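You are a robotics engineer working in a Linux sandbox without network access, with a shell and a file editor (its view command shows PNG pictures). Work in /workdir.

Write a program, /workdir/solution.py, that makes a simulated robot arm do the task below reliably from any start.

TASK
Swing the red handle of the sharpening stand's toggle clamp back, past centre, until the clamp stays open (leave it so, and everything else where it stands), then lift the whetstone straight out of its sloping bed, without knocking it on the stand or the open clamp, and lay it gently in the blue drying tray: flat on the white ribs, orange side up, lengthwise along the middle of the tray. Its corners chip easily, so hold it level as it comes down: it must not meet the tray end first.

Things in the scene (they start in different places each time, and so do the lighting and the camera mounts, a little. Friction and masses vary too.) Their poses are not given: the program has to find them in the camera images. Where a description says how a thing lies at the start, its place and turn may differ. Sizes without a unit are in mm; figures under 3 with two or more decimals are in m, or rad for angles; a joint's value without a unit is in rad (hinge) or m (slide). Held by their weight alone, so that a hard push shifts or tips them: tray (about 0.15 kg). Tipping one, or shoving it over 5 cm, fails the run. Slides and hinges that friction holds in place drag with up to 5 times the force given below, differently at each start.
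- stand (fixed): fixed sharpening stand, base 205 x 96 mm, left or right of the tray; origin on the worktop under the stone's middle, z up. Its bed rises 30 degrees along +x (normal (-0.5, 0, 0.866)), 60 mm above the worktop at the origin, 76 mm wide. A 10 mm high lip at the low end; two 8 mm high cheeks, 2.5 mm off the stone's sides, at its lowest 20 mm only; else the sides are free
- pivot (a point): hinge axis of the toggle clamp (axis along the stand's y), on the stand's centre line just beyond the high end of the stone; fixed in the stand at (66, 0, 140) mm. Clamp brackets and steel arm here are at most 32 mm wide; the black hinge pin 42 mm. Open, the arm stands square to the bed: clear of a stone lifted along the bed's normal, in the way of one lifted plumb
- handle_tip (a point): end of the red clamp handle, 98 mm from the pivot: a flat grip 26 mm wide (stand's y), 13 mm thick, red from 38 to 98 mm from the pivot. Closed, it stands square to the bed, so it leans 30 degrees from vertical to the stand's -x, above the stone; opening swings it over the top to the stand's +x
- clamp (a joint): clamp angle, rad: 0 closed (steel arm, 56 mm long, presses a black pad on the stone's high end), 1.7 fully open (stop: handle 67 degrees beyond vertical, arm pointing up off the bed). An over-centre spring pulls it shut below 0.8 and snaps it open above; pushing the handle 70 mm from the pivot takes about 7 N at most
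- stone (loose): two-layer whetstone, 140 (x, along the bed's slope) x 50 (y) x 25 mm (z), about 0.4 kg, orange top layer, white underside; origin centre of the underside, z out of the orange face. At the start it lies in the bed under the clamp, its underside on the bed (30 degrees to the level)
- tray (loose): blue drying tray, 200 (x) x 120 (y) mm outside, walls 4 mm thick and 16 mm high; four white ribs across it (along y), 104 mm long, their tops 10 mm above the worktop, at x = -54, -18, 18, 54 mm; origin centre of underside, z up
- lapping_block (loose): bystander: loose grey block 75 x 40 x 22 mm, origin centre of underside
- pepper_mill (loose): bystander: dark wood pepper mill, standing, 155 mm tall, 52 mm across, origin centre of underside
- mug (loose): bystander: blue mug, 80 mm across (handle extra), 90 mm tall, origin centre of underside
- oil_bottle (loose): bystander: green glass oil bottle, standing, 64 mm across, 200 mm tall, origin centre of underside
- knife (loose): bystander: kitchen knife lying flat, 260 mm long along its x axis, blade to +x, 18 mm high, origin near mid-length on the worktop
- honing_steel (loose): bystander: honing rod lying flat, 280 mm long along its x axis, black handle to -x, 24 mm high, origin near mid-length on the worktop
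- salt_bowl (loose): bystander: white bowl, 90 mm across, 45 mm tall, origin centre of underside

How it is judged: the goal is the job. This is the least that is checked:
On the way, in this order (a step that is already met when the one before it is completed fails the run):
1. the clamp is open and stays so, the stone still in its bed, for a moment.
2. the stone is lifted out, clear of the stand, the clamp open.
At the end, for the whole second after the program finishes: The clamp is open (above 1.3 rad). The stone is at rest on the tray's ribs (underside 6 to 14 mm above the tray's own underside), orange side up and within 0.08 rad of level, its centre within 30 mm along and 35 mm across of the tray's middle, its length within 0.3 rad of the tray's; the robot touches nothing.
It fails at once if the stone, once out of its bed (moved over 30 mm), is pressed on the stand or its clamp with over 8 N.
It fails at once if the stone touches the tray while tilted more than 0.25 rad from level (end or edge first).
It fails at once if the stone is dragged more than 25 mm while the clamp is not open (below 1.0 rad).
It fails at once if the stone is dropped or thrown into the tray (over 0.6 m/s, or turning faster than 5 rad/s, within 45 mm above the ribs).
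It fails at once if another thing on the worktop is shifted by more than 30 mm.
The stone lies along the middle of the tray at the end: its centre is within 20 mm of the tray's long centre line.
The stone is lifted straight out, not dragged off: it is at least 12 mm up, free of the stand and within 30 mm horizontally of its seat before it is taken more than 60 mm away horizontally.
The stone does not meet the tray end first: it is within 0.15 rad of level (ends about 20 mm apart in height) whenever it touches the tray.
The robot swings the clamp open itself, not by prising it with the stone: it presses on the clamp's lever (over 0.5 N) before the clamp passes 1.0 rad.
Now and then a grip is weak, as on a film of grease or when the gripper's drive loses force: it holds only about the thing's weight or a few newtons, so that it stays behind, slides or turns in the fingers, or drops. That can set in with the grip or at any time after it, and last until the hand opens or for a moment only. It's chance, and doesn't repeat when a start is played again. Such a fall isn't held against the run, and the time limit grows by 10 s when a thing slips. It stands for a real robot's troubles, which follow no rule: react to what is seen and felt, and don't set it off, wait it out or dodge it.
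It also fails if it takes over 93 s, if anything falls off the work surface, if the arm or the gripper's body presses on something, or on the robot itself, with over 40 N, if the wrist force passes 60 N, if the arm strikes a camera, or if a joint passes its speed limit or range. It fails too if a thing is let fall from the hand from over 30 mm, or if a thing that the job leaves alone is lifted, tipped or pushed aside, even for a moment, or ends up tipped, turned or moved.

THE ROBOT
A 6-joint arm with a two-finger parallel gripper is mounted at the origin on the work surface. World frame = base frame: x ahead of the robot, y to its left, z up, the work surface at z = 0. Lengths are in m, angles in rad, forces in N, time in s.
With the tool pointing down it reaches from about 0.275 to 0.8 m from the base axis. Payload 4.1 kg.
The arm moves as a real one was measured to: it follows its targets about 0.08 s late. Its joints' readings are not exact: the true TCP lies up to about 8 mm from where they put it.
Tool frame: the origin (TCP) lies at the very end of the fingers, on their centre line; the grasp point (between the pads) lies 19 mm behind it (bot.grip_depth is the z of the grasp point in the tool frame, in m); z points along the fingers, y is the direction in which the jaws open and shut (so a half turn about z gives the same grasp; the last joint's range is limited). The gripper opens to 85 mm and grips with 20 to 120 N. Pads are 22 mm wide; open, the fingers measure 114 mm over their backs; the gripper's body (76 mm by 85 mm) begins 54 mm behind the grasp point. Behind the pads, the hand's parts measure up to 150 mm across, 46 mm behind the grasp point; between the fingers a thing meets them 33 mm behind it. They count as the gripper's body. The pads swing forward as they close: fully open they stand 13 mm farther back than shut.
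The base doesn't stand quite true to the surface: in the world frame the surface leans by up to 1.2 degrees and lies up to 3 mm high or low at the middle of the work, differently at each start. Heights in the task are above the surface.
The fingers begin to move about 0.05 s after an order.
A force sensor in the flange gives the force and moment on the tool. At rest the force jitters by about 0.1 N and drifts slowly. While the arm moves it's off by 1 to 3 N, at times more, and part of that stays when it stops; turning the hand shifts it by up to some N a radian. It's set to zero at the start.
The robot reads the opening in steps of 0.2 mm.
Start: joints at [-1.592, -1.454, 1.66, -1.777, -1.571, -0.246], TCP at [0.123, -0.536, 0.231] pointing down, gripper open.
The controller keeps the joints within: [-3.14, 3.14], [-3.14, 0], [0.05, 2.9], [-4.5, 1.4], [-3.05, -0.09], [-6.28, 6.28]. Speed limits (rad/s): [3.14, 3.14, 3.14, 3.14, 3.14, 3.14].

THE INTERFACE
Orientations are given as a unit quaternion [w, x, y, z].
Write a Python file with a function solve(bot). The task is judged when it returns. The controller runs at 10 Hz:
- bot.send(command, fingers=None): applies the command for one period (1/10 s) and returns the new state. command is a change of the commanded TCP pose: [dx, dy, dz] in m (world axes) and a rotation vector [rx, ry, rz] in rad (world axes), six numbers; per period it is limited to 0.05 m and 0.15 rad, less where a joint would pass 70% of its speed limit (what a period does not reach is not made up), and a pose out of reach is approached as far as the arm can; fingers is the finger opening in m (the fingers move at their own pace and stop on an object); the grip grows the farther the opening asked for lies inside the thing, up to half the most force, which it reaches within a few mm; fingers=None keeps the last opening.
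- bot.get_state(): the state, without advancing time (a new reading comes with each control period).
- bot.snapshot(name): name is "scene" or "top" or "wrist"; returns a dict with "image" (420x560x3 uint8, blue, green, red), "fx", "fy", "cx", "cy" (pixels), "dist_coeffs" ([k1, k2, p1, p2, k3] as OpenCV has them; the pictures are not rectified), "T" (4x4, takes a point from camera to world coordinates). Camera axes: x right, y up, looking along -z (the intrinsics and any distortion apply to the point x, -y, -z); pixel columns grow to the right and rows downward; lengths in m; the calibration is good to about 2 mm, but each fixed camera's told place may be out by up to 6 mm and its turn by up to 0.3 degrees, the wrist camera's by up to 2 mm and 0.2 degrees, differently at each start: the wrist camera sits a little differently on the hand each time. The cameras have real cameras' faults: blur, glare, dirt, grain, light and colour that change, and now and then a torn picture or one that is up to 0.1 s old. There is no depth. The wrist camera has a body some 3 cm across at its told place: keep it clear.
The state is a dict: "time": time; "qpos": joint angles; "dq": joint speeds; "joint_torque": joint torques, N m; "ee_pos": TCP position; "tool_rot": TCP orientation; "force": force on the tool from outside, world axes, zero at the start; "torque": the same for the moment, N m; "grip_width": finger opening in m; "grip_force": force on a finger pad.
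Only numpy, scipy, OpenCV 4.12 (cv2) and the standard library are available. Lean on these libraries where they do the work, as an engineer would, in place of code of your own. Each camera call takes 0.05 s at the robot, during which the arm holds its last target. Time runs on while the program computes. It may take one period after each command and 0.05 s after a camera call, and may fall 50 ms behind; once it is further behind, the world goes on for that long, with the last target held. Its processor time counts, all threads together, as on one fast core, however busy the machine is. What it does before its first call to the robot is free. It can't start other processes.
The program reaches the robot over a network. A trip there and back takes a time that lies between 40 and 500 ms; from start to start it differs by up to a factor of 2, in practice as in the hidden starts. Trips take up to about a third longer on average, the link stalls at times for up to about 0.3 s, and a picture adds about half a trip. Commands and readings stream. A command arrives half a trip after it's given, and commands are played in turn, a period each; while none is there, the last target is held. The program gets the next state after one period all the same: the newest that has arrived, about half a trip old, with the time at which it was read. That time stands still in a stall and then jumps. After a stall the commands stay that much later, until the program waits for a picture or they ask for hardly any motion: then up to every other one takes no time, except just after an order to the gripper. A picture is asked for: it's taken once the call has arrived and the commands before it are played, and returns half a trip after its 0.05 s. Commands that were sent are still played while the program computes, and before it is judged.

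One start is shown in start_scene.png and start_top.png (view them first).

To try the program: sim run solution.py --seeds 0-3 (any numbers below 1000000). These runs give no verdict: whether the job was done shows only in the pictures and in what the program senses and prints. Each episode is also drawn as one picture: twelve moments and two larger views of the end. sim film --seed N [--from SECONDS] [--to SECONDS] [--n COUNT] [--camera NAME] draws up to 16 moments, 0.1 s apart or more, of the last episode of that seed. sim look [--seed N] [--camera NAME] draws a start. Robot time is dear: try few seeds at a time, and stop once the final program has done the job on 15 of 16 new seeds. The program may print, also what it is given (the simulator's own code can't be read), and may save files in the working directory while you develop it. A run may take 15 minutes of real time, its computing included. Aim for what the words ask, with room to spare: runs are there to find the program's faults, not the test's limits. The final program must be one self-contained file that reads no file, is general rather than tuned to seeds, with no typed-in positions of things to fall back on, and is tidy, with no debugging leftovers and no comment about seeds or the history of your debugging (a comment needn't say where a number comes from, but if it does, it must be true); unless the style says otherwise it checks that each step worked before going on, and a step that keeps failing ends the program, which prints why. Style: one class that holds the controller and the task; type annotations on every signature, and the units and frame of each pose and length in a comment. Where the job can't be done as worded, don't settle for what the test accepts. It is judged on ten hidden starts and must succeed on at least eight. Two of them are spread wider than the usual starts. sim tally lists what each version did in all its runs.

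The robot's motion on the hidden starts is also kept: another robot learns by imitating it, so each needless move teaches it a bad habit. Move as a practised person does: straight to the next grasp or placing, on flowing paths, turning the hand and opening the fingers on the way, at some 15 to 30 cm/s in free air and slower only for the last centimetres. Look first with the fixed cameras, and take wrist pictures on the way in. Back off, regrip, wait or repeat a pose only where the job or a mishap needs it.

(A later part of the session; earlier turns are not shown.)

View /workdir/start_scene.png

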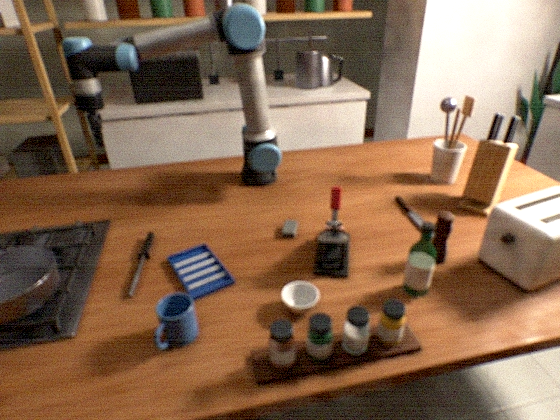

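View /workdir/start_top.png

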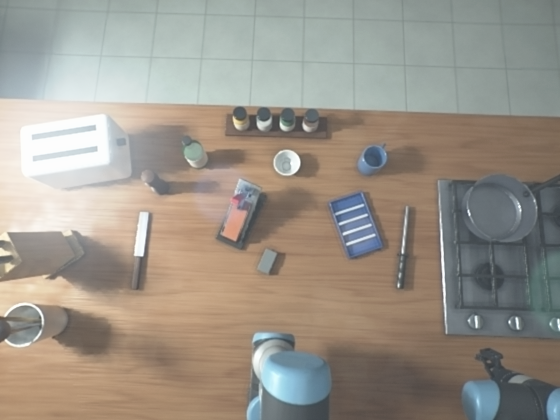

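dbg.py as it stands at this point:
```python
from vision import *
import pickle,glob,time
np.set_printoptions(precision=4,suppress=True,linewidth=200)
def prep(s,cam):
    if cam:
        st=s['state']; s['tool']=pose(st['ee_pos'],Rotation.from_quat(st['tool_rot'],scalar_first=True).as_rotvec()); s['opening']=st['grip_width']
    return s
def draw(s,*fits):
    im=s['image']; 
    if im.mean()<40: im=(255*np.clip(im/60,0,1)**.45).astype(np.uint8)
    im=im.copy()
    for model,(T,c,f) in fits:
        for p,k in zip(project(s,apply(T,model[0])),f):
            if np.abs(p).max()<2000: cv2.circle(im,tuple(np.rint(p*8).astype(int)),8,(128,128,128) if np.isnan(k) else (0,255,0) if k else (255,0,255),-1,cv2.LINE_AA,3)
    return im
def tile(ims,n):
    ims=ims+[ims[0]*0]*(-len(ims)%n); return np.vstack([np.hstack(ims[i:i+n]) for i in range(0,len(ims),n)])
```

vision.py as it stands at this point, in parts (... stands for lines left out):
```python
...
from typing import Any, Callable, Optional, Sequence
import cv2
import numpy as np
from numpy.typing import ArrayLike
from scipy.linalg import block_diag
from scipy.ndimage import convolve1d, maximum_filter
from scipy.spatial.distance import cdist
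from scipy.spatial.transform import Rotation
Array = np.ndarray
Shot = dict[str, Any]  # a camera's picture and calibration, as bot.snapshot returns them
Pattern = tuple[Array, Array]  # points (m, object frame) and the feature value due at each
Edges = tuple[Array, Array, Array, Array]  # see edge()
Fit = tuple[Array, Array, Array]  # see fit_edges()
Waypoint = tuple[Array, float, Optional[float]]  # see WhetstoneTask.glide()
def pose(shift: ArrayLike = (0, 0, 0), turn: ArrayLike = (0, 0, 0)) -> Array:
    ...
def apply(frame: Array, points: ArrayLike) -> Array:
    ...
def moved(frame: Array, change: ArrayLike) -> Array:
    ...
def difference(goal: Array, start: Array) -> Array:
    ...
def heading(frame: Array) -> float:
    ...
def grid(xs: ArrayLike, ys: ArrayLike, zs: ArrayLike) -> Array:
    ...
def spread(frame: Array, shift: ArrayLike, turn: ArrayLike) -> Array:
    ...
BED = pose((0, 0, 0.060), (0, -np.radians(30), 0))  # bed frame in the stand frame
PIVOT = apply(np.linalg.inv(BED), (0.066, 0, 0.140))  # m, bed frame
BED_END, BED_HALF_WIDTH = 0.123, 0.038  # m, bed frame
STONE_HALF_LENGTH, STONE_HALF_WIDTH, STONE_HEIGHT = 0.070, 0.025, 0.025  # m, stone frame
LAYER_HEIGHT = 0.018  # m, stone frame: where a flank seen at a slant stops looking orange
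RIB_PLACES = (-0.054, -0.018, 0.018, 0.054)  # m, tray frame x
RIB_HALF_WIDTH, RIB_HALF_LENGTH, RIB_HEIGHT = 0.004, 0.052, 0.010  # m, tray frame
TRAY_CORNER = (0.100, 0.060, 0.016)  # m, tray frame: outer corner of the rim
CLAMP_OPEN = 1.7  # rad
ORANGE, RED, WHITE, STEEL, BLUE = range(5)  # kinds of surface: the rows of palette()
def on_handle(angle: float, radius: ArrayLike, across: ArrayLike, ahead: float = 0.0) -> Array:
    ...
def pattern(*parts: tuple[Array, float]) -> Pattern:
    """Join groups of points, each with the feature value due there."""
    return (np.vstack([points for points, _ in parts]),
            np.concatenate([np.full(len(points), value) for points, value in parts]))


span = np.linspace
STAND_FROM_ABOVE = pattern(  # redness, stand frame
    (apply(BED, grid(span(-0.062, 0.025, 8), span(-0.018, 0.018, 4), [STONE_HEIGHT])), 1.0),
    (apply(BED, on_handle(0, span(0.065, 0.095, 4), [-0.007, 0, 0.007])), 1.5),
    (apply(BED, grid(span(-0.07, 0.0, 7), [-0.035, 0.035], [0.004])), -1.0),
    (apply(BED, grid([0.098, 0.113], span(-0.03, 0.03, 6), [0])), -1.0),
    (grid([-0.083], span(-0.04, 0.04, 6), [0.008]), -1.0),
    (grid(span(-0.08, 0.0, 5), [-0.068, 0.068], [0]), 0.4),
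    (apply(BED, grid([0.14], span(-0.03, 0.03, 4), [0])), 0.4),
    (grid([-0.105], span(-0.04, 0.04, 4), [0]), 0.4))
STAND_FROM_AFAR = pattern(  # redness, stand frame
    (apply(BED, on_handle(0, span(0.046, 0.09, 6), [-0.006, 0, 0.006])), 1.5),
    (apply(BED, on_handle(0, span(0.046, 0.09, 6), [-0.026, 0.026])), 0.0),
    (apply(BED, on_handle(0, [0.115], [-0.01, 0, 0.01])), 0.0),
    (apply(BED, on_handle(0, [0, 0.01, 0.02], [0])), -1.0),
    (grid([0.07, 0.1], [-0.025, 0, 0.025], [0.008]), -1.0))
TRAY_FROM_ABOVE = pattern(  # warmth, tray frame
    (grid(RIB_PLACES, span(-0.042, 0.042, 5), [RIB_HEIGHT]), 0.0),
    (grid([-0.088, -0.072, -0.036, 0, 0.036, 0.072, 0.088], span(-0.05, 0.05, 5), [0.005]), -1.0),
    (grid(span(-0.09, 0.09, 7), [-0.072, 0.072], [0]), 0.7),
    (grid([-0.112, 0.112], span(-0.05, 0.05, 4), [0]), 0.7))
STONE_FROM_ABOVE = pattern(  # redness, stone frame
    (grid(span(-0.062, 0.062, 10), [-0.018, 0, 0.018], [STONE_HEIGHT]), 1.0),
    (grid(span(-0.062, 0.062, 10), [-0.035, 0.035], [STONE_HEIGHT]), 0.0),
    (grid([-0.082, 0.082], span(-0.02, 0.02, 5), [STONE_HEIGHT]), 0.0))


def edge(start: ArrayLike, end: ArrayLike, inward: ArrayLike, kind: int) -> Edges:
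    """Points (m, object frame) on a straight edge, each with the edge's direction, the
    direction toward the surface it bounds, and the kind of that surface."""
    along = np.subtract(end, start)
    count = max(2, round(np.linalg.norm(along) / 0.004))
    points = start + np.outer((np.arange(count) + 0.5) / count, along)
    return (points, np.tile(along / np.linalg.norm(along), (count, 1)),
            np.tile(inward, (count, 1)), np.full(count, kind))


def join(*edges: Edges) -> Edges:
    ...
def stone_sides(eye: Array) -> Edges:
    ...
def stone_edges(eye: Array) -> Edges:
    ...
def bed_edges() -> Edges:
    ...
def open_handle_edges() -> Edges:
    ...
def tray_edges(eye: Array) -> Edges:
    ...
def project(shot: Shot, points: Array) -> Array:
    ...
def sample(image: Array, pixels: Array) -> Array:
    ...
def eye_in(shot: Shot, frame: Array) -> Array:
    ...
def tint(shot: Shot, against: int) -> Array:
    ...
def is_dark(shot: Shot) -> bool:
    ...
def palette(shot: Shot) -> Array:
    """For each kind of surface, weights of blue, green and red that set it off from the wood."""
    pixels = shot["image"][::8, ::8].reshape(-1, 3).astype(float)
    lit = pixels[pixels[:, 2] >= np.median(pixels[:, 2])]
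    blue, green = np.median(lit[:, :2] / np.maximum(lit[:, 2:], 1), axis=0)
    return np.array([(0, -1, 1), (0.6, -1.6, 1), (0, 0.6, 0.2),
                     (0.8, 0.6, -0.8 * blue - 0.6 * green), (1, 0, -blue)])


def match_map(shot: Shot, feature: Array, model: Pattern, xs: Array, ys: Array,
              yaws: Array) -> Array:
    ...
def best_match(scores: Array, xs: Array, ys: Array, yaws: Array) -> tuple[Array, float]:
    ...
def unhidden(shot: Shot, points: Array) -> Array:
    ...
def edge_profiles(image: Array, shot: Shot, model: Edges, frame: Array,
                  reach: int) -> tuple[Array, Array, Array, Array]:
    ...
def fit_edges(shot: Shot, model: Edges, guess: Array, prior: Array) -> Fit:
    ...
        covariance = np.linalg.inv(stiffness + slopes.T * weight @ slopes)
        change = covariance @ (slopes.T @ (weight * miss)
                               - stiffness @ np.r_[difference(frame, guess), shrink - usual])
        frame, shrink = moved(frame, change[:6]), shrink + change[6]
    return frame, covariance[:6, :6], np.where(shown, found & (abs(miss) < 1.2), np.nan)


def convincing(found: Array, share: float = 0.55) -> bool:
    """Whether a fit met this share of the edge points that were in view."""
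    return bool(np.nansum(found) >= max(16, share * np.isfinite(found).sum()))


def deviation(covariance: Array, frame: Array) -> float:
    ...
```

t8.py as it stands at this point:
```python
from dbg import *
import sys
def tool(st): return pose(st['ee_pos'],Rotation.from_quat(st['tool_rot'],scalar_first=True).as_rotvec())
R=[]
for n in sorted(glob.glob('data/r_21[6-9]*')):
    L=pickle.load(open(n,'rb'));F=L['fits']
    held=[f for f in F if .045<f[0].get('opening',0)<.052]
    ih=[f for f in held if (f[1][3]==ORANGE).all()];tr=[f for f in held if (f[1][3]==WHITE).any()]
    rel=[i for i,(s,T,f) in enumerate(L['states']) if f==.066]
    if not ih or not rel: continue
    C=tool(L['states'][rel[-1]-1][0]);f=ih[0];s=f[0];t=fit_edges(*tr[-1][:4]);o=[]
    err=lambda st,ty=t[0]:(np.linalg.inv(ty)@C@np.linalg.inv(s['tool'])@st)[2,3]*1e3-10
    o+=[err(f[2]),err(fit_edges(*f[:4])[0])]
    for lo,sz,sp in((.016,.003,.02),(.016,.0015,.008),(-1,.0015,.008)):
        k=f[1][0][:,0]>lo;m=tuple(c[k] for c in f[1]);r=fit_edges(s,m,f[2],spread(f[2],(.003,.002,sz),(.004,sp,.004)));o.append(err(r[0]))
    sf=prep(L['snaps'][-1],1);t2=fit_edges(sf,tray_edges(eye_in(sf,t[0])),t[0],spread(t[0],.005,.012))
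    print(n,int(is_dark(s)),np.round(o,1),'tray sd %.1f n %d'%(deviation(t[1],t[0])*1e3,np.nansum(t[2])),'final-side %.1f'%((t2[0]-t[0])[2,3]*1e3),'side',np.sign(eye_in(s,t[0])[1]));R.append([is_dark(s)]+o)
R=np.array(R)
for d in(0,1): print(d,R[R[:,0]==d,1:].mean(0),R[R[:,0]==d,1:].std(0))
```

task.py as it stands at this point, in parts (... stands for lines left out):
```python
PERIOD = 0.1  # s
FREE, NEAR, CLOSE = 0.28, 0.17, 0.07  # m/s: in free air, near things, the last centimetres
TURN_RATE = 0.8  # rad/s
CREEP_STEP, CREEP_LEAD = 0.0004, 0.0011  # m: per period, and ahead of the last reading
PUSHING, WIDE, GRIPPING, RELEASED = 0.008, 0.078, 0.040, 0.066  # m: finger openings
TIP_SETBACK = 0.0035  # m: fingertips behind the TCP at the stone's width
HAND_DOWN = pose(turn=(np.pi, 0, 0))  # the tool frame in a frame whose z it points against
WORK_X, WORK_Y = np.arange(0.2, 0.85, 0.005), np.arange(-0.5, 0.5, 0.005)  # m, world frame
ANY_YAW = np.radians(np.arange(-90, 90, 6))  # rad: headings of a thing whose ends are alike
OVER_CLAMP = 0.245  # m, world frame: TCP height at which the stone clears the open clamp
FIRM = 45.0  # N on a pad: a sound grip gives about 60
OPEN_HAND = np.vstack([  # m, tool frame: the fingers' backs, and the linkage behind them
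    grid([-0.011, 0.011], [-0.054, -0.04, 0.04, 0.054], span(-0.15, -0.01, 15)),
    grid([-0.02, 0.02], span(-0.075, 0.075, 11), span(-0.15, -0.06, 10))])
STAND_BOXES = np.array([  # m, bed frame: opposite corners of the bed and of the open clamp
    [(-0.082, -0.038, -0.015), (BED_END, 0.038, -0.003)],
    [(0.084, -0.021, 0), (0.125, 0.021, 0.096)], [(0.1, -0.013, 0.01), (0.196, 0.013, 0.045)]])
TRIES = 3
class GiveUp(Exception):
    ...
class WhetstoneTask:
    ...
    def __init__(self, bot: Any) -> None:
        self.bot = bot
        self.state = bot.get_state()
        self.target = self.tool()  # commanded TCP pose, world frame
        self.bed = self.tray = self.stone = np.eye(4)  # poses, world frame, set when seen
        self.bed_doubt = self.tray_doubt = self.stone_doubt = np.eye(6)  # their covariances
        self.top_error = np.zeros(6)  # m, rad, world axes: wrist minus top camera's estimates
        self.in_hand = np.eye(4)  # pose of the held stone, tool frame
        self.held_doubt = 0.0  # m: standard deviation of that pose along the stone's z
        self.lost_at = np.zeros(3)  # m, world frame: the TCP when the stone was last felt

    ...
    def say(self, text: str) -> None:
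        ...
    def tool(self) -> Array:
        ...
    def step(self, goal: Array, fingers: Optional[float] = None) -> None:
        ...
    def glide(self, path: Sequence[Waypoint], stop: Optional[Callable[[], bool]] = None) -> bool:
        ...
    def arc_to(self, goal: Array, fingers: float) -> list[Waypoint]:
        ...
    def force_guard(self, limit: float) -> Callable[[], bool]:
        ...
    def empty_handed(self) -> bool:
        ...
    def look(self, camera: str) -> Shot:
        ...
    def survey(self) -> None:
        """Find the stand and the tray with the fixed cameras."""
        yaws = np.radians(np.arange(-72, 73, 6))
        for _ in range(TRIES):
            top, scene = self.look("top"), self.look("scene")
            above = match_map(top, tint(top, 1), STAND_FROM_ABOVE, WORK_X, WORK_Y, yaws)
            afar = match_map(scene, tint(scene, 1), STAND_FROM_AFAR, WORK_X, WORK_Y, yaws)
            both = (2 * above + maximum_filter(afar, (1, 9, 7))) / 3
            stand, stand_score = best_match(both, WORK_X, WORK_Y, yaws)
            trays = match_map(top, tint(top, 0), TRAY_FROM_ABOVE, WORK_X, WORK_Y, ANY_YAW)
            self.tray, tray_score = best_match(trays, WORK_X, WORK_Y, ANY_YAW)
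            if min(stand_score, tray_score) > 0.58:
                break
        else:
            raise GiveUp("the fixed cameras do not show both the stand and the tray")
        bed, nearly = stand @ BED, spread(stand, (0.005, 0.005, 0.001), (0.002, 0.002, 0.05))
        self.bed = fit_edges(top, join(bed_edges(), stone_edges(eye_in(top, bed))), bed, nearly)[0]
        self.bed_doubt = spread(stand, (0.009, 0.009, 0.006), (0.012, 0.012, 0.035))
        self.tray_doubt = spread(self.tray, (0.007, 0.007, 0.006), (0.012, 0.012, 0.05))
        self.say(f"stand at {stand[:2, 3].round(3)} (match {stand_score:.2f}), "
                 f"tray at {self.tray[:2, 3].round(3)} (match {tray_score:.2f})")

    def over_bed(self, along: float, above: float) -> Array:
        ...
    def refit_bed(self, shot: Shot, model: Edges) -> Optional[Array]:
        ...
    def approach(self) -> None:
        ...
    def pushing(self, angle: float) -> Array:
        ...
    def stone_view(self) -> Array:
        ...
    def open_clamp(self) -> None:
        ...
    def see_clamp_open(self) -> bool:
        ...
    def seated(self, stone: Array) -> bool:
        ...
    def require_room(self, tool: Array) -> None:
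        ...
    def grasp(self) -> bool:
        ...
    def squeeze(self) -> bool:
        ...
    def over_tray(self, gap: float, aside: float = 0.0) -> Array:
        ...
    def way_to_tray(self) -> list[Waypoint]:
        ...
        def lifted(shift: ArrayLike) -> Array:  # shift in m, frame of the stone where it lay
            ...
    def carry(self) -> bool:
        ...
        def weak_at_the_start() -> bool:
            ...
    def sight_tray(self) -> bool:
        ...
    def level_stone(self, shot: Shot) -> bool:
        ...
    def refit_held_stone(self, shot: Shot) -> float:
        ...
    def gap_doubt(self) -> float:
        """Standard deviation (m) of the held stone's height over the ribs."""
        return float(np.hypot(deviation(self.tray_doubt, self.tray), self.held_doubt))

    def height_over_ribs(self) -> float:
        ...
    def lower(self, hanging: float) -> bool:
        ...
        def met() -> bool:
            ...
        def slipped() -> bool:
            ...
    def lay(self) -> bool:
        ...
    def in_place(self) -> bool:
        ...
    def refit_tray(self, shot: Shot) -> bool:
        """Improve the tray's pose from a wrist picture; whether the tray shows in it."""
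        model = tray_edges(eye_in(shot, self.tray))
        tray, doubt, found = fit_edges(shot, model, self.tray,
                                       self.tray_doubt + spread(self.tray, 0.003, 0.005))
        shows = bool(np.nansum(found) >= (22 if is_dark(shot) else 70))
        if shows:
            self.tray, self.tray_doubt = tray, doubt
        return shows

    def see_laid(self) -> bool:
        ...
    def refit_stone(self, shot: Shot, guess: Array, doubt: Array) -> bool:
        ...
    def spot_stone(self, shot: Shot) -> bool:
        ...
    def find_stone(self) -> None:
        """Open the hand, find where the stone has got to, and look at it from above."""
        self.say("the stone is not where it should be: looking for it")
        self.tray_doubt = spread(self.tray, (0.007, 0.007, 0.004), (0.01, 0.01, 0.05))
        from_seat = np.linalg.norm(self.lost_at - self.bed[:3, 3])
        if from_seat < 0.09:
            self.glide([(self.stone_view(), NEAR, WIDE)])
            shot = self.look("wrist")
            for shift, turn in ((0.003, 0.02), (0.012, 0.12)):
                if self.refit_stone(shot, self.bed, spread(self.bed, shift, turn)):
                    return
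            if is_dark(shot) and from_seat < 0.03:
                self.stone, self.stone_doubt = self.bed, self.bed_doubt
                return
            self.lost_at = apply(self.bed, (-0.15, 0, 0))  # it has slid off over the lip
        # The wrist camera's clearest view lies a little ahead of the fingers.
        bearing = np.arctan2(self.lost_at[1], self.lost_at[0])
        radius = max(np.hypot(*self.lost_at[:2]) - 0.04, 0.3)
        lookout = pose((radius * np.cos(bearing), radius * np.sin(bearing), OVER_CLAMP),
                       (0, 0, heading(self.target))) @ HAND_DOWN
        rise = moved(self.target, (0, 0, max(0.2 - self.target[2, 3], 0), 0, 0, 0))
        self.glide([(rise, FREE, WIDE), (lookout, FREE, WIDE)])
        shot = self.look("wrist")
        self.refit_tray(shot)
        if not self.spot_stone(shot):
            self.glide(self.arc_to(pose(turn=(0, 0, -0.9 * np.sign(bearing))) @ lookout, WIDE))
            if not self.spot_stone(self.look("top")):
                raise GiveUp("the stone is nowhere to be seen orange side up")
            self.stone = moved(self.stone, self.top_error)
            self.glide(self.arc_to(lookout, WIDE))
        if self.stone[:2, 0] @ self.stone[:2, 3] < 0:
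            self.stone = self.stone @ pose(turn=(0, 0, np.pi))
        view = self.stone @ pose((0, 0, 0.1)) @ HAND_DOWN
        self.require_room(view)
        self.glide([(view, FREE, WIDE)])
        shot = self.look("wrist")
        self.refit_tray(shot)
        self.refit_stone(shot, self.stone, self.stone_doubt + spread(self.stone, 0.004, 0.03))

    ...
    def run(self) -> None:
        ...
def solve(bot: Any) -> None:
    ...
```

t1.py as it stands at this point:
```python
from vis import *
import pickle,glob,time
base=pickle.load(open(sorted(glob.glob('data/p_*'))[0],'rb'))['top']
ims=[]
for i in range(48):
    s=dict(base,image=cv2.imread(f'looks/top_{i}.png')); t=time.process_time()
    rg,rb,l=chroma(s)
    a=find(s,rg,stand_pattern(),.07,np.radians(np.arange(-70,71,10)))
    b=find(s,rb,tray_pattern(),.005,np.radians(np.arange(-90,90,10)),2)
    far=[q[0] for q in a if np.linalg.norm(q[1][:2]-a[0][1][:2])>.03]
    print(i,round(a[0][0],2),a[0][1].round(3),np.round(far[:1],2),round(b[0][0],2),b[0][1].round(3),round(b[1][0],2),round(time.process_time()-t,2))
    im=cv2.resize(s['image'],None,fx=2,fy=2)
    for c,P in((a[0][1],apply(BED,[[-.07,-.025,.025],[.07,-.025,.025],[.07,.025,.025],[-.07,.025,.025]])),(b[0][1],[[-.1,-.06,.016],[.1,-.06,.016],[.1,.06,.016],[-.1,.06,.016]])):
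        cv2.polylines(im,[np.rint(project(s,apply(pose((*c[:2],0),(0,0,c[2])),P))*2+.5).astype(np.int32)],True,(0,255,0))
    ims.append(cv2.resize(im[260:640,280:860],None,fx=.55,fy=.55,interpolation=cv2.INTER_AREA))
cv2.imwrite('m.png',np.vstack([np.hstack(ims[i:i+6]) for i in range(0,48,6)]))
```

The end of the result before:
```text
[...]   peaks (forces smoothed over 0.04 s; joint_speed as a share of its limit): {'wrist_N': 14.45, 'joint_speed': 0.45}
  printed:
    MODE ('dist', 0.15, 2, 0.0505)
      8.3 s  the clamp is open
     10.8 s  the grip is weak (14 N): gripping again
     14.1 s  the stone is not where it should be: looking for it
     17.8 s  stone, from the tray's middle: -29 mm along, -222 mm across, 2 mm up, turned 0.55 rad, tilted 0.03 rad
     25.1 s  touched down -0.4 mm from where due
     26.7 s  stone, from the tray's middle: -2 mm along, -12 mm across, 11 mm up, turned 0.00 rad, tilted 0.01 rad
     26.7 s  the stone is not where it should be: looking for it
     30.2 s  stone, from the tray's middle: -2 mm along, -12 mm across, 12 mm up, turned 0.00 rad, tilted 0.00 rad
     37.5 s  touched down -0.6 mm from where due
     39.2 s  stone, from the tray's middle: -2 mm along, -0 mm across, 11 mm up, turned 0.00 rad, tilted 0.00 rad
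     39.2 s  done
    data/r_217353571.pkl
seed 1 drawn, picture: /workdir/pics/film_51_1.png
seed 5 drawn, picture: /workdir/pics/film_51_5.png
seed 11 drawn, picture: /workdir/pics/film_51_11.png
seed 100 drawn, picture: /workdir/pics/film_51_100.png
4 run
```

```bash
cd /workdir; python3 - <<'E'
from dbg import *
L=pickle.load(open('data/r_217353571.pkl','rb'));o=[]
for s in L['snaps'][4:9]:
    fs=[f for f in L['fits'] if np.array_equal(f[0]['image'],s['image'])]
    print(s['tag'],s['state']['time'])
    for f in fs: print('   ',set(f[1][3].tolist()),f[2][:3,3],f[4][0][:3,3],round(heading(f[4][0]),2),np.nansum(f[4][2]),np.sqrt(np.diag(f[4][1]))[:3])
    o.append(draw(s,*[(f[1],f[4]) for f in fs[:2]]))
cv2.imwrite('m.png',tile(o,3))
E
```

View /workdir/m.png

```text
wrist 15.8833
    {2, 4} [0.5555 0.1605 0.    ] [ 0.5499  0.1455 -0.0052] -0.06 134.0 [0.0001 0.0011 0.0014]
    {0} [ 0.4999 -0.0771 -0.0002] [ 0.5064 -0.074  -0.0024] 0.48 94.0 [0.0004 0.0005 0.0022]
wrist 17.7667
    {2, 4} [ 0.5499  0.1455 -0.0052] [ 0.5511  0.1452 -0.0031] -0.06 16.0 [0.0006 0.0032 0.0019]
    {0} [ 0.5064 -0.074  -0.0024] [ 0.5069 -0.0742 -0.0031] 0.49 85.0 [0.0005 0.0007 0.0015]
wrist 21.9917
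    {2, 4} [ 0.5499  0.1455 -0.0052] [ 0.5522  0.1419 -0.0035] -0.06 83.0 [0.0002 0.0008 0.0009]
    {0} [0.5415 0.0067 0.1042] [0.5411 0.007  0.1035] -0.06 36.0 [0.0004 0.0002 0.001 ]
wrist 26.7333
    {2, 4} [ 0.5522  0.1419 -0.0035] [ 0.5548  0.1544 -0.0057] -0.06 157.0 [0.0001 0.0001 0.0008]
    {0} [0.555  0.1544 0.0043] [0.5521 0.1421 0.0053] -0.06 91.0 [0.0004 0.0003 0.0011]
wrist 28.4417
    {2, 4} [ 0.5548  0.1544 -0.0057] [ 0.554   0.1546 -0.0071] -0.06 149.0 [0.0002 0.0002 0.0014]
    {0} [ 0.5476  0.1416 -0.0021] [0.551  0.142  0.0041] -0.06 91.0 [0.0005 0.0005 0.0022]
```

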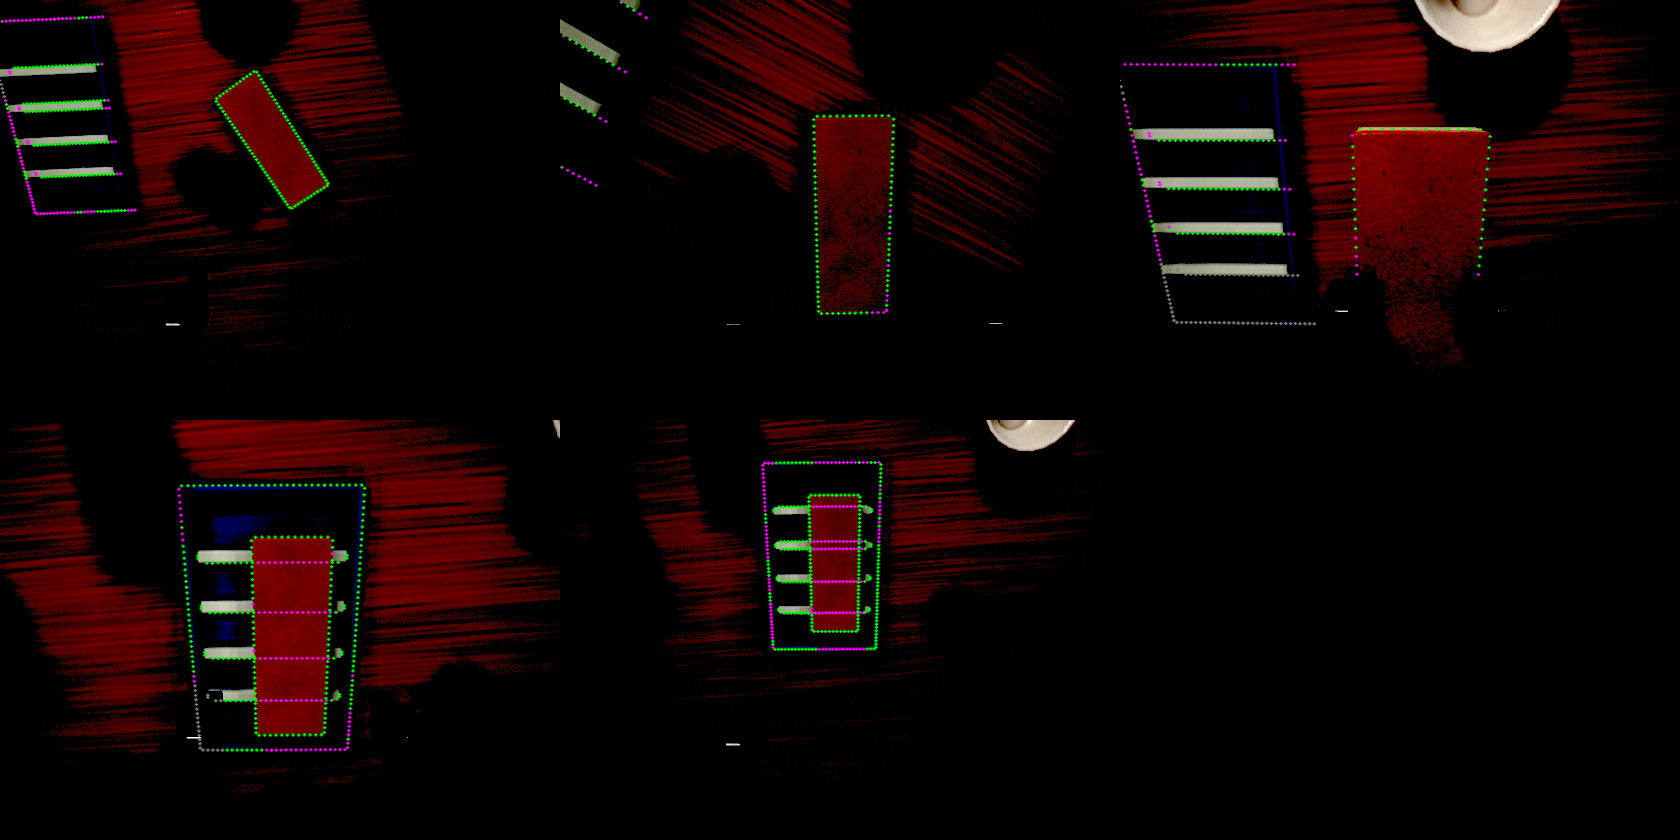

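```bash
cd /workdir; python3 - <<'E'
s=open('vision.py').read()
def rep(a,b):
    global s
    assert a in s,a
    s=s.replace(a,b)
rep("(1, 0, -blue)])","(1, -0.8, 0.8 * green - blue)])")
rep('''def edge(start: ArrayLike, end: ArrayLike, inward: ArrayLike, kind: int) -> Edges:''','''def edge(start: ArrayLike, end: ArrayLike, inward: ArrayLike, kind: int) -> Edges:''')
rep("count = max(2, round(","count = max(4, round(")
open('vision.py','w').write(s)
E
cat > t9.py <<'E'
from dbg import *
E=[]
for n in sorted(glob.glob('data/r_21[6-9]*')):
    L=pickle.load(open(n,'rb'));T=[f for f in L['fits'] if (f[1][3]==WHITE).any()]
    if len(T)<2: continue
    ref=T[-1][4][0];o=[]
    for f in T[:-1]:
        w=0
        for d in((0,0),(.007,.01),(-.007,-.01)):
            g=ref@pose((*d,.003),(0,0,.04));r=fit_edges(f[0],tray_edges(eye_in(f[0],g)),g,spread(g,(.0076,.0076,.0067),(.013,.013,.05)))
            e=(np.linalg.inv(ref)@r[0])[:3,3]*1e3
            if np.linalg.norm(e)>np.linalg.norm(w): w=e;c=np.nansum(r[2])
        o.append((w.round(1).tolist(),int(c)))
    print(n[5:],int(is_dark(T[0][0])),o)
E
python3 t9.py
```

```text
r_216295297.pkl 1 [([-35.8, 0.8, 1.7], 26), ([-35.7, 0.8, 1.8], 27), ([-35.8, 0.9, 1.3], 31)]
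r_216295657.pkl 0 [([-3.0, 0.7, -0.6], 172)]
r_216303499.pkl 1 [([-2.3, -7.5, 2.2], 98)]
r_216319428.pkl 0 [([1.2, -0.7, -0.0], 149)]
r_216412349.pkl 1 [([-2.0, 0.2, 1.7], 111)]
r_216412737.pkl 1 [([-2.3, 1.8, -0.4], 145)]
r_216415467.pkl 1 [([-1.4, 0.8, 2.6], 135)]
r_216421907.pkl 1 [([-33.7, 0.1, 1.2], 27)]
r_216438663.pkl 0 [([1.1, -0.6, 0.2], 148)]
r_216443907.pkl 0 [([2.3, -0.6, 1.6], 143)]
r_216445812.pkl 0 [([1.9, -0.7, 1.9], 149)]
r_216451684.pkl 1 [([-3.0, -22.1, 0.2], 90)]
r_216803728.pkl 0 [([-2.8, 0.1, 0.7], 145)]
r_216803970.pkl 0 [([-1.8, -0.7, 3.0], 135)]
r_216804533.pkl 0 [([2.0, -0.5, 1.8], 149)]
r_216809478.pkl 0 [([0.9, -0.9, 0.1], 149)]
r_216839088.pkl 0 [([-2.2, -0.4, 1.5], 139)]
r_216840232.pkl 1 [([1.3, -1.2, 0.3], 149)]
r_216843859.pkl 0 [([1.4, -0.9, 1.0], 150)]
r_216847509.pkl 0 [([1.4, -0.4, 0.4], 150)]
r_217008399.pkl 0 [([2.2, -2.4, -0.6], 245), ([2.3, 10.0, 1.3], 102), ([2.0, -0.6, 1.9], 144)]
r_217015531.pkl 0 [([0.9, -0.9, 0.1], 149)]
r_217023812.pkl 0 [([-2.1, 0.1, 2.5], 147)]
r_217037358.pkl 1 [([-2.7, 1.4, 0.4], 155), ([-1.0, 10.0, 1.6], 53), ([-2.1, 0.4, 1.2], 113)]
r_217044337.pkl 0 [([-2.6, -27.6, 5.1], 150)]
r_217168647.pkl 0 [([-1.5, -0.8, 2.7], 135), ([-0.8, 0.1, 0.7], 240)]
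r_217169460.pkl 0 [([1.9, -0.7, 1.8], 149)]
r_217173218.pkl 0 [([7.0, 10.0, 3.0], 0)]
r_217180788.pkl 0 [([4.9, 10.0, 9.3], 16), ([-7.0, -10.0, 3.0], 0), ([-2.6, 0.1, 1.0], 149)]
r_217200078.pkl 0 [([-2.1, -0.4, 1.5], 139)]
r_217210575.pkl 0 [([1.3, -1.3, -0.4], 151)]
r_217214025.pkl 1 [([-1.7, 1.1, 1.4], 112), ([-1.8, 1.2, 0.5], 68), ([-0.2, 0.4, 0.6], 77), ([-2.1, 0.4, 1.3], 111)]
r_217312021.pkl 0 [([1.9, -0.6, 1.9], 149)]
r_217317487.pkl 1 [([-7.0, -10.0, 3.0], 0), ([-7.0, -10.0, 3.0], 0), ([-2.3, 1.6, -0.8], 152)]
r_217325499.pkl 0 [([-7.0, -10.0, 3.0], 0), ([-7.0, -10.0, 3.0], 0), ([1.1, -0.7, 0.2], 150)]
r_217353571.pkl 1 [([-4.8, 4.2, -1.1], 143), ([-4.0, 9.9, 3.0], 8), ([-2.4, -7.6, 2.2], 82), ([-0.4, 0.1, -1.2], 180), ([-1.2, 0.2, -1.5], 166), ([-0.2, 0.1, -1.0], 178), ([-2.4, -6.5, 1.6], 92)]
```

```bash
cd /workdir; python3 - <<'E'
s=open('vision.py').read()
def rep(a,b):
    global s
    assert a in s,a
    s=s.replace(a,b)
rep("STONE_FROM_ABOVE = ",'''RIBS_FROM_NEAR = pattern(  # brightness, tray frame
    (grid(RIB_PLACES, [-0.049, -0.045, -0.04, -0.03, 0.03, 0.04, 0.045, 0.049], [RIB_HEIGHT]), 1.0),
    (grid(RIB_PLACES, [-0.059, -0.055, 0.055, 0.059], [RIB_HEIGHT]), 0.0),
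    (grid(np.add.outer(RIB_PLACES, [-0.008, 0.009]).ravel(), [-0.04, 0.04], [RIB_HEIGHT]), 0.0))
STONE_FROM_ABOVE = ''')
rep('''def convincing(''','''def fit_tray(shot: Shot, guess: Array, height_doubt: float) -> Fit:
    """Fit the tray to a wrist picture, within 2 cm of `guess` (world frame); see fit_edges().

    Edges alone say little about a shift along the ribs, so the ribs' pattern is matched first.
    """
    green = cv2.GaussianBlur(shot["image"][..., 1].astype(np.float32), (0, 0), 0.8)
    around, yaws = np.arange(-0.02, 0.021, 0.002), span(-0.12, 0.12, 9)
    in_tray = dict(shot, T=np.linalg.inv(guess) @ shot["T"])
    scores = match_map(in_tray, np.log(green + 3 + green.mean()), RIBS_FROM_NEAR, around, around, yaws)
    start = guess @ best_match(scores, around, around, yaws)[0]
    return fit_edges(shot, tray_edges(eye_in(shot, start)), start,
                     spread(start, (0.003, 0.003, height_doubt), (0.012, 0.012, 0.025)))


def convincing(''')
open('vision.py','w').write(s)
s=open('task.py').read()
rep('''        model = tray_edges(eye_in(shot, self.tray))
        tray, doubt, found = fit_edges(shot, model, self.tray,
                                       self.tray_doubt + spread(self.tray, 0.003, 0.005))
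''','''        tray, doubt, found = fit_tray(shot, self.tray, np.hypot(self.tray_doubt, 0.003))
''')
rep("self.tray, self.tray_doubt = tray, doubt","self.tray, self.tray_doubt = tray, deviation(doubt, tray)")
rep("np.hypot(deviation(self.tray_doubt, self.tray), self.held_doubt)","np.hypot(self.tray_doubt, self.held_doubt)")
rep("        self.tray_doubt = spread(self.tray, (0.007, 0.007, 0.006), (0.012, 0.012, 0.05))\n","")
rep("        self.tray_doubt = spread(self.tray, (0.007, 0.007, 0.004), (0.01, 0.01, 0.05))\n","")
rep("        self.bed_doubt = self.tray_doubt = self.stone_doubt = np.eye(6)  # their covariances\n","        self.bed_doubt = self.stone_doubt = np.eye(6)  # covariances (m, rad, world axes)\n        self.tray_doubt = 0.005  # m: standard deviation of the tray's height\n")
open('task.py','w').write(s)
s=open('t9.py').read()
rep("r=fit_edges(f[0],tray_edges(eye_in(f[0],g)),g,spread(g,(.0076,.0076,.0067),(.013,.013,.05)))","r=fit_tray(f[0],g,.006)")
rep("    print(n[5:]","    if max(np.linalg.norm(w) for w,c in o)>4: print(n[5:]")
open('t9.py','w').write(s)
E
python3 t9.py
cat > t10.py <<'E'
from dbg import *
rg=np.random.default_rng(0);seen=set();bad=tot=0
for n in sorted(glob.glob('data/r_21*')):
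    L=pickle.load(open(n,'rb'));f=L['fits'][1];ref=f[4][0];k=tuple(ref[:2,3].round(2))
    if k in seen: continue
    seen.add(k);o=[]
    for i in range(12):
        g=moved(ref,rg.normal(size=6)*(.009,.009,.005,0,0,.03));r=fit_edges(f[0],f[1],g,f[3]);e=(np.linalg.inv(ref)@r[0])[:3,3]*1e3;tot+=1
        if abs(e[0])>4 or abs(e[1])>3 or abs(e[2])>5: bad+=1;o.append((((np.linalg.inv(ref)@g)[:3,3]*1e3).round().tolist(),e.round(1).tolist(),int(np.nansum(r[2]))))
    print(n[5:],int(is_dark(f[0])),int(np.nansum(f[4][2])),((np.linalg.inv(ref)@f[2])[:3,3]*1e3).round(),o)
print(bad,tot)
E
python3 t10.py
```

```text
r_217044337.pkl 0 [([-2.6, -27.8, 4.9], 150)]
r_217173218.pkl 0 [([-19.6, 5.5, 3.0], 0)]
r_217180788.pkl 0 [([-5.6, 7.7, 0.8], 23), ([-26.9, -12.8, 3.0], 0), ([-2.6, 0.1, 0.9], 149)]
r_217317487.pkl 1 [([-17.3, -18.7, 3.0], 0), ([-16.2, -30.4, 3.0], 0), ([-2.3, 0.8, 0.6], 128)]
r_217325499.pkl 0 [([26.3, 28.8, 3.0], 0), ([-2.2, -29.8, 3.0], 0), ([1.1, -0.6, 0.4], 150)]
r_217353571.pkl 1 [([-4.9, 3.3, 0.1], 119), ([-3.1, 2.3, 2.4], 12), ([-2.3, 0.4, 2.0], 94), ([-0.4, 0.1, -0.4], 171), ([-1.2, 0.2, -1.5], 165), ([-0.2, 0.1, -1.0], 176), ([-2.3, 0.8, 1.7], 95)]
Traceback (most recent call last):
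  File "/workdir/t10.py", line 8, in <module>
    g=moved(ref,rg.normal(size=6)*(.009,.009,.005,0,0,.03));r=fit_edges(f[0],f[1],g,f[3]);e=(np.linalg.inv(ref)@r[0])[:3,3]*1e3;tot+=1
                                                              ~~~~~~~~~^^^^^^^^^^^^^^^^^^
  File "/workdir/vision.py", line 331, in fit_edges
    _, contrast, slopes, shown = edge_profiles(image, shot, model, frame, reach)
                                 ~~~~~~~~~~~~~^^^^^^^^^^^^^^^^^^^^^^^^^^^^^^^^^^
  File "/workdir/vision.py", line 311, in edge_profiles
    likeness = np.einsum("ntc,nc->nt", colours, palette(shot)[kinds])
                                                ~~~~~~~~~~~~~^^^^^^^
IndexError: arrays used as indices must be of integer (or boolean) type
```

```bash
cd /workdir; sed -i "s/data\/r_21\*/data\/r_21[6-9]*/" t10.py; python3 t10.py; python3 - <<'E'
from dbg import *
import pickle
top=pickle.load(open(sorted(glob.glob('data/p_*'))[0],'rb'))['top']
xs,ys=np.arange(.2,.85,.005),np.arange(-.5,.5,.005);yw=np.radians(np.arange(-72,73,6));o=[]
for i in range(48):
    s=dict(top,image=cv2.imread(f'looks/top_{i}.png'));a=match_map(s,tint(s,1),STAND_FROM_ABOVE,xs,ys,yw);G,q=best_match(a,xs,ys,yw)
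    a[:,np.hypot(xs[:,None]-G[0,3],ys-G[1,3])<.04]=0;o.append((i,round(q,2),round(float(a.max()),2)))
print(sorted(o,key=lambda k:k[1]-k[2])[:8])
E
```

```text
r_216295297.pkl 1 97 [ 8. 13.  3.] [([6.0, 12.0, -7.0], [0.2, -0.6, -11.4], 104), ([-20.0, -8.0, 4.0], [-32.5, 0.2, 4.3], 68), ([5.0, 3.0, -7.0], [-0.1, -0.7, -11.3], 101), ([9.0, 10.0, -3.0], [3.8, -0.3, -5.1], 104), ([4.0, -11.0, 8.0], [4.9, 0.1, 4.2], 91)]
r_216295657.pkl 0 173 [8. 2. 5.] []
r_216303499.pkl 1 45 [7. 9. 8.] []
r_216319428.pkl 0 170 [ 5. 11. -4.] []
r_216412349.pkl 1 119 [ 5. -2.  4.] []
r_216412737.pkl 1 105 [ 6.  3. 16.] []
r_216415467.pkl 1 107 [ 4. -8.  0.] []
r_216438663.pkl 0 185 [-5. 11.  6.] []
r_216443907.pkl 0 184 [ 4. -0. 12.] []
r_216445812.pkl 0 187 [ 2.  3. 12.] []
r_216451684.pkl 1 93 [5. 5. 5.] []
r_216803728.pkl 0 167 [9. 1. 4.] []
r_216803970.pkl 0 170 [10. -0.  4.] []
r_216809478.pkl 0 179 [ 4. -3.  3.] []
r_216839088.pkl 0 169 [11. 13.  4.] []
r_216840232.pkl 1 141 [ 6. 11.  1.] []
r_216843859.pkl 0 190 [-2.  5.  5.] []
r_216847509.pkl 0 165 [11. 15. -3.] []
r_217317487.pkl 1 111 [ 6.  3. 12.] [([1.0, 15.0, 9.0], [-0.1, -0.3, -5.1], 113), ([3.0, 3.0, -2.0], [-0.3, -0.3, -6.4], 115), ([1.0, -10.0, -0.0], [-0.2, -0.3, -6.4], 115), ([-2.0, 1.0, -9.0], [-0.3, -0.3, -6.9], 115), ([9.0, 6.0, -6.0], [-0.3, -0.3, -6.3], 114), ([15.0, -4.0, -13.0], [-0.3, -0.3, -6.8], 115), ([4.0, 5.0, -10.0], [-0.3, -0.3, -6.8], 115), ([-23.0, 12.0, 2.0], [-0.3, -0.3, -5.9], 114), ([4.0, -12.0, -3.0], [-0.2, -0.3, -5.3], 112)]
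14 228
[(39, 0.71, 0.53), (22, 0.83, 0.63), (11, 0.83, 0.61), (36, 0.86, 0.63), (37, 0.87, 0.64), (15, 0.86, 0.62), (24, 0.83, 0.59), (29, 0.86, 0.62)]
```

```bash
cd /workdir; cat > t11.py <<'E'
from dbg import *
rg=np.random.default_rng(0);seen=set()
for n in sorted(glob.glob('data/r_21[6-9]*'),reverse=True):
    L=pickle.load(open(n,'rb'));F=L['fits'];f=F[1];ref=f[4][0];k=tuple(ref[:2,3].round(2))
    if k in seen or not is_dark(f[0]): continue
    seen.add(k);s2=F[2][0];R=F[4][4][0];print(n[5:])
    for drop,inf in((0,.001),(1,.001),(1,.003)):
        o=[];o1=[]
        for i in range(8):
            g=moved(ref,np.random.default_rng(i).normal(size=6)*(.008,.008,.005,0,0,.02));m=join(bed_edges(),stone_edges(eye_in(f[0],g)))
            if drop: m=tuple(c[~((m[3]==ORANGE)&(m[0][:,0]>.0695))] for c in m)
            a=fit_edges(f[0],m,g,f[3]);e=eye_in(s2,a[0]);b=fit_edges(s2,join(bed_edges(),stone_sides(e)),a[0],a[1]+spread(g,inf,.005))
            c=fit_edges(s2,stone_edges(e),b[0]@pose((-.0015,0,0)),b[1]+spread(g,inf,.005)+spread(g,(.002,.001,0),(0,0,.01)))
            o.append((np.linalg.inv(R)@c[0])[2,3]*1e3);o1.append((np.linalg.inv(R)@a[0])[2,3]*1e3)
        print('  ',drop,inf,np.round(o1),np.round(o,1),'sd %.1f'%(deviation(c[1],R)*1e3),np.nansum(a[2]))
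E
python3 t11.py
```

```text
r_217353571.pkl
   0 0.001 [-0. -0. -1. -1.  1. -0. -3. -1.] [-0.1 -0.4 -0.7 -0.5  0.7 -0.4 -2.2 -0.6] sd 2.3 44.0
   1 0.001 [ 2.  1.  0.  1.  3.  1. -3.  0.] [ 0.5  0.2 -0.2  0.   1.4  0.2 -1.9 -0.1] sd 2.4 37.0
   1 0.003 [ 2.  1.  0.  1.  3.  1. -3.  0.] [ 0.  -0.2 -0.4 -0.3  0.6 -0.2 -1.6 -0.4] sd 3.4 37.0
r_217317487.pkl
   0 0.001 [-4. -3. -6. -3. -4. -5. -6. -6.] [-2.7 -1.9 -3.4 -2.2 -2.5 -3.1 -4.  -3.3] sd 1.4 115.0
   1 0.001 [ 0. -3.  0. -4.  1. -3. -5. -4.] [-0.3 -1.9 -0.5 -2.5 -0.1 -2.  -3.3 -2.3] sd 1.4 109.0
   1 0.003 [ 0. -3.  0. -4.  1. -3. -5. -4.] [-0.7 -1.3 -0.5 -1.4 -0.5 -1.3 -1.5 -1.4] sd 1.8 109.0
r_217214025.pkl
   0 0.001 [ 2.  1.  0.  1.  5.  1. -1.  1.] [-0.1 -0.2 -0.3 -0.2  0.5 -0.1 -0.7 -0.3] sd 1.3 122.0
   1 0.001 [ 1.  0. -0. -0.  5.  0. -1. -0.] [-0.3 -0.4 -0.5 -0.5  0.1 -0.4 -0.8 -0.5] sd 1.3 119.0
   1 0.003 [ 1.  0. -0. -0.  5.  0. -1. -0.] [-0.9 -0.9 -1.  -0.9 -0.7 -0.9 -1.1 -0.9] sd 1.6 119.0
r_216840232.pkl
   0 0.001 [ 1.  1.  0.  0.  2.  0. -0.  1.] [ 0.1 -0.   0.4 -0.1  0.1 -0.1 -0.3 -0.1] sd 1.2 141.0
   1 0.001 [ 1.  1.  0.  0.  2.  0. -0.  1.] [ 0.1  0.5 -0.1 -0.1  0.2 -0.1 -0.3  0. ] sd 1.2 137.0
   1 0.003 [ 1.  1.  0.  0.  2.  0. -0.  1.] [-0.6 -0.6 -0.5 -0.6  2.  -0.6 -0.6 -0.6] sd 1.5 137.0
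r_216451684.pkl
   0 0.001 [ 1.  1.  0.  0.  2.  1. -1.  0.] [3.8 3.7 3.5 3.3 4.  3.3 2.3 3.5] sd 1.3 96.0
   1 0.001 [ 2.  1.  1.  0.  3.  1. -2.  1.] [4.1 3.9 3.7 3.7 4.3 3.9 1.6 3.7] sd 1.3 91.0
   1 0.003 [ 2.  1.  1.  0.  3.  1. -2.  1.] [4.5 4.6 3.3 4.5 4.5 4.  1.5 1.4] sd 1.7 91.0
r_216421907.pkl
   0 0.001 [ 1.  1.  1. -3.  2.  1.  0.  1.] [ 1.   1.   0.9 -0.1  1.2  0.9  0.7  0.9] sd 1.2 103.0
   1 0.001 [ 1.  1.  0.  0.  2.  1. -1.  1.] [0.9 0.8 0.7 0.7 1.1 0.7 0.4 0.8] sd 1.3 99.0
   1 0.003 [ 1.  1.  0.  0.  2.  1. -1.  1.] [0.7 0.6 0.6 0.6 0.7 0.6 0.4 0.6] sd 1.6 99.0
r_216415467.pkl
   0 0.001 [2. 1. 1. 1. 2. 1. 1. 1.] [2.  1.9 2.2 1.7 3.3 2.4 1.6 1.6] sd 1.3 106.0
   1 0.001 [2. 2. 2. 2. 4. 2. 1. 2.] [2.8 2.8 2.5 2.6 4.  2.7 1.5 1.9] sd 1.4 102.0
   1 0.003 [2. 2. 2. 2. 4. 2. 1. 2.] [1.  0.9 0.8 0.9 2.8 0.9 0.7 0.8] sd 1.7 102.0
r_216412737.pkl
   0 0.001 [-2. -2. -2. -3. -1. -2. -3. -2.] [ 0.1 -0.  -0.2 -0.5  0.5 -0.3 -1.2 -0.2] sd 1.5 112.0
   1 0.001 [-0. -1. -1. -1.  4. -1. -2. -1.] [ 1.   1.1  0.4  0.3  4.1  0.5 -0.4  0.4] sd 1.5 108.0
   1 0.003 [-0. -1. -1. -1.  4. -1. -2. -1.] [4.1 3.9 4.  3.9 5.1 3.4 3.1 2.1] sd 2.0 108.0
```

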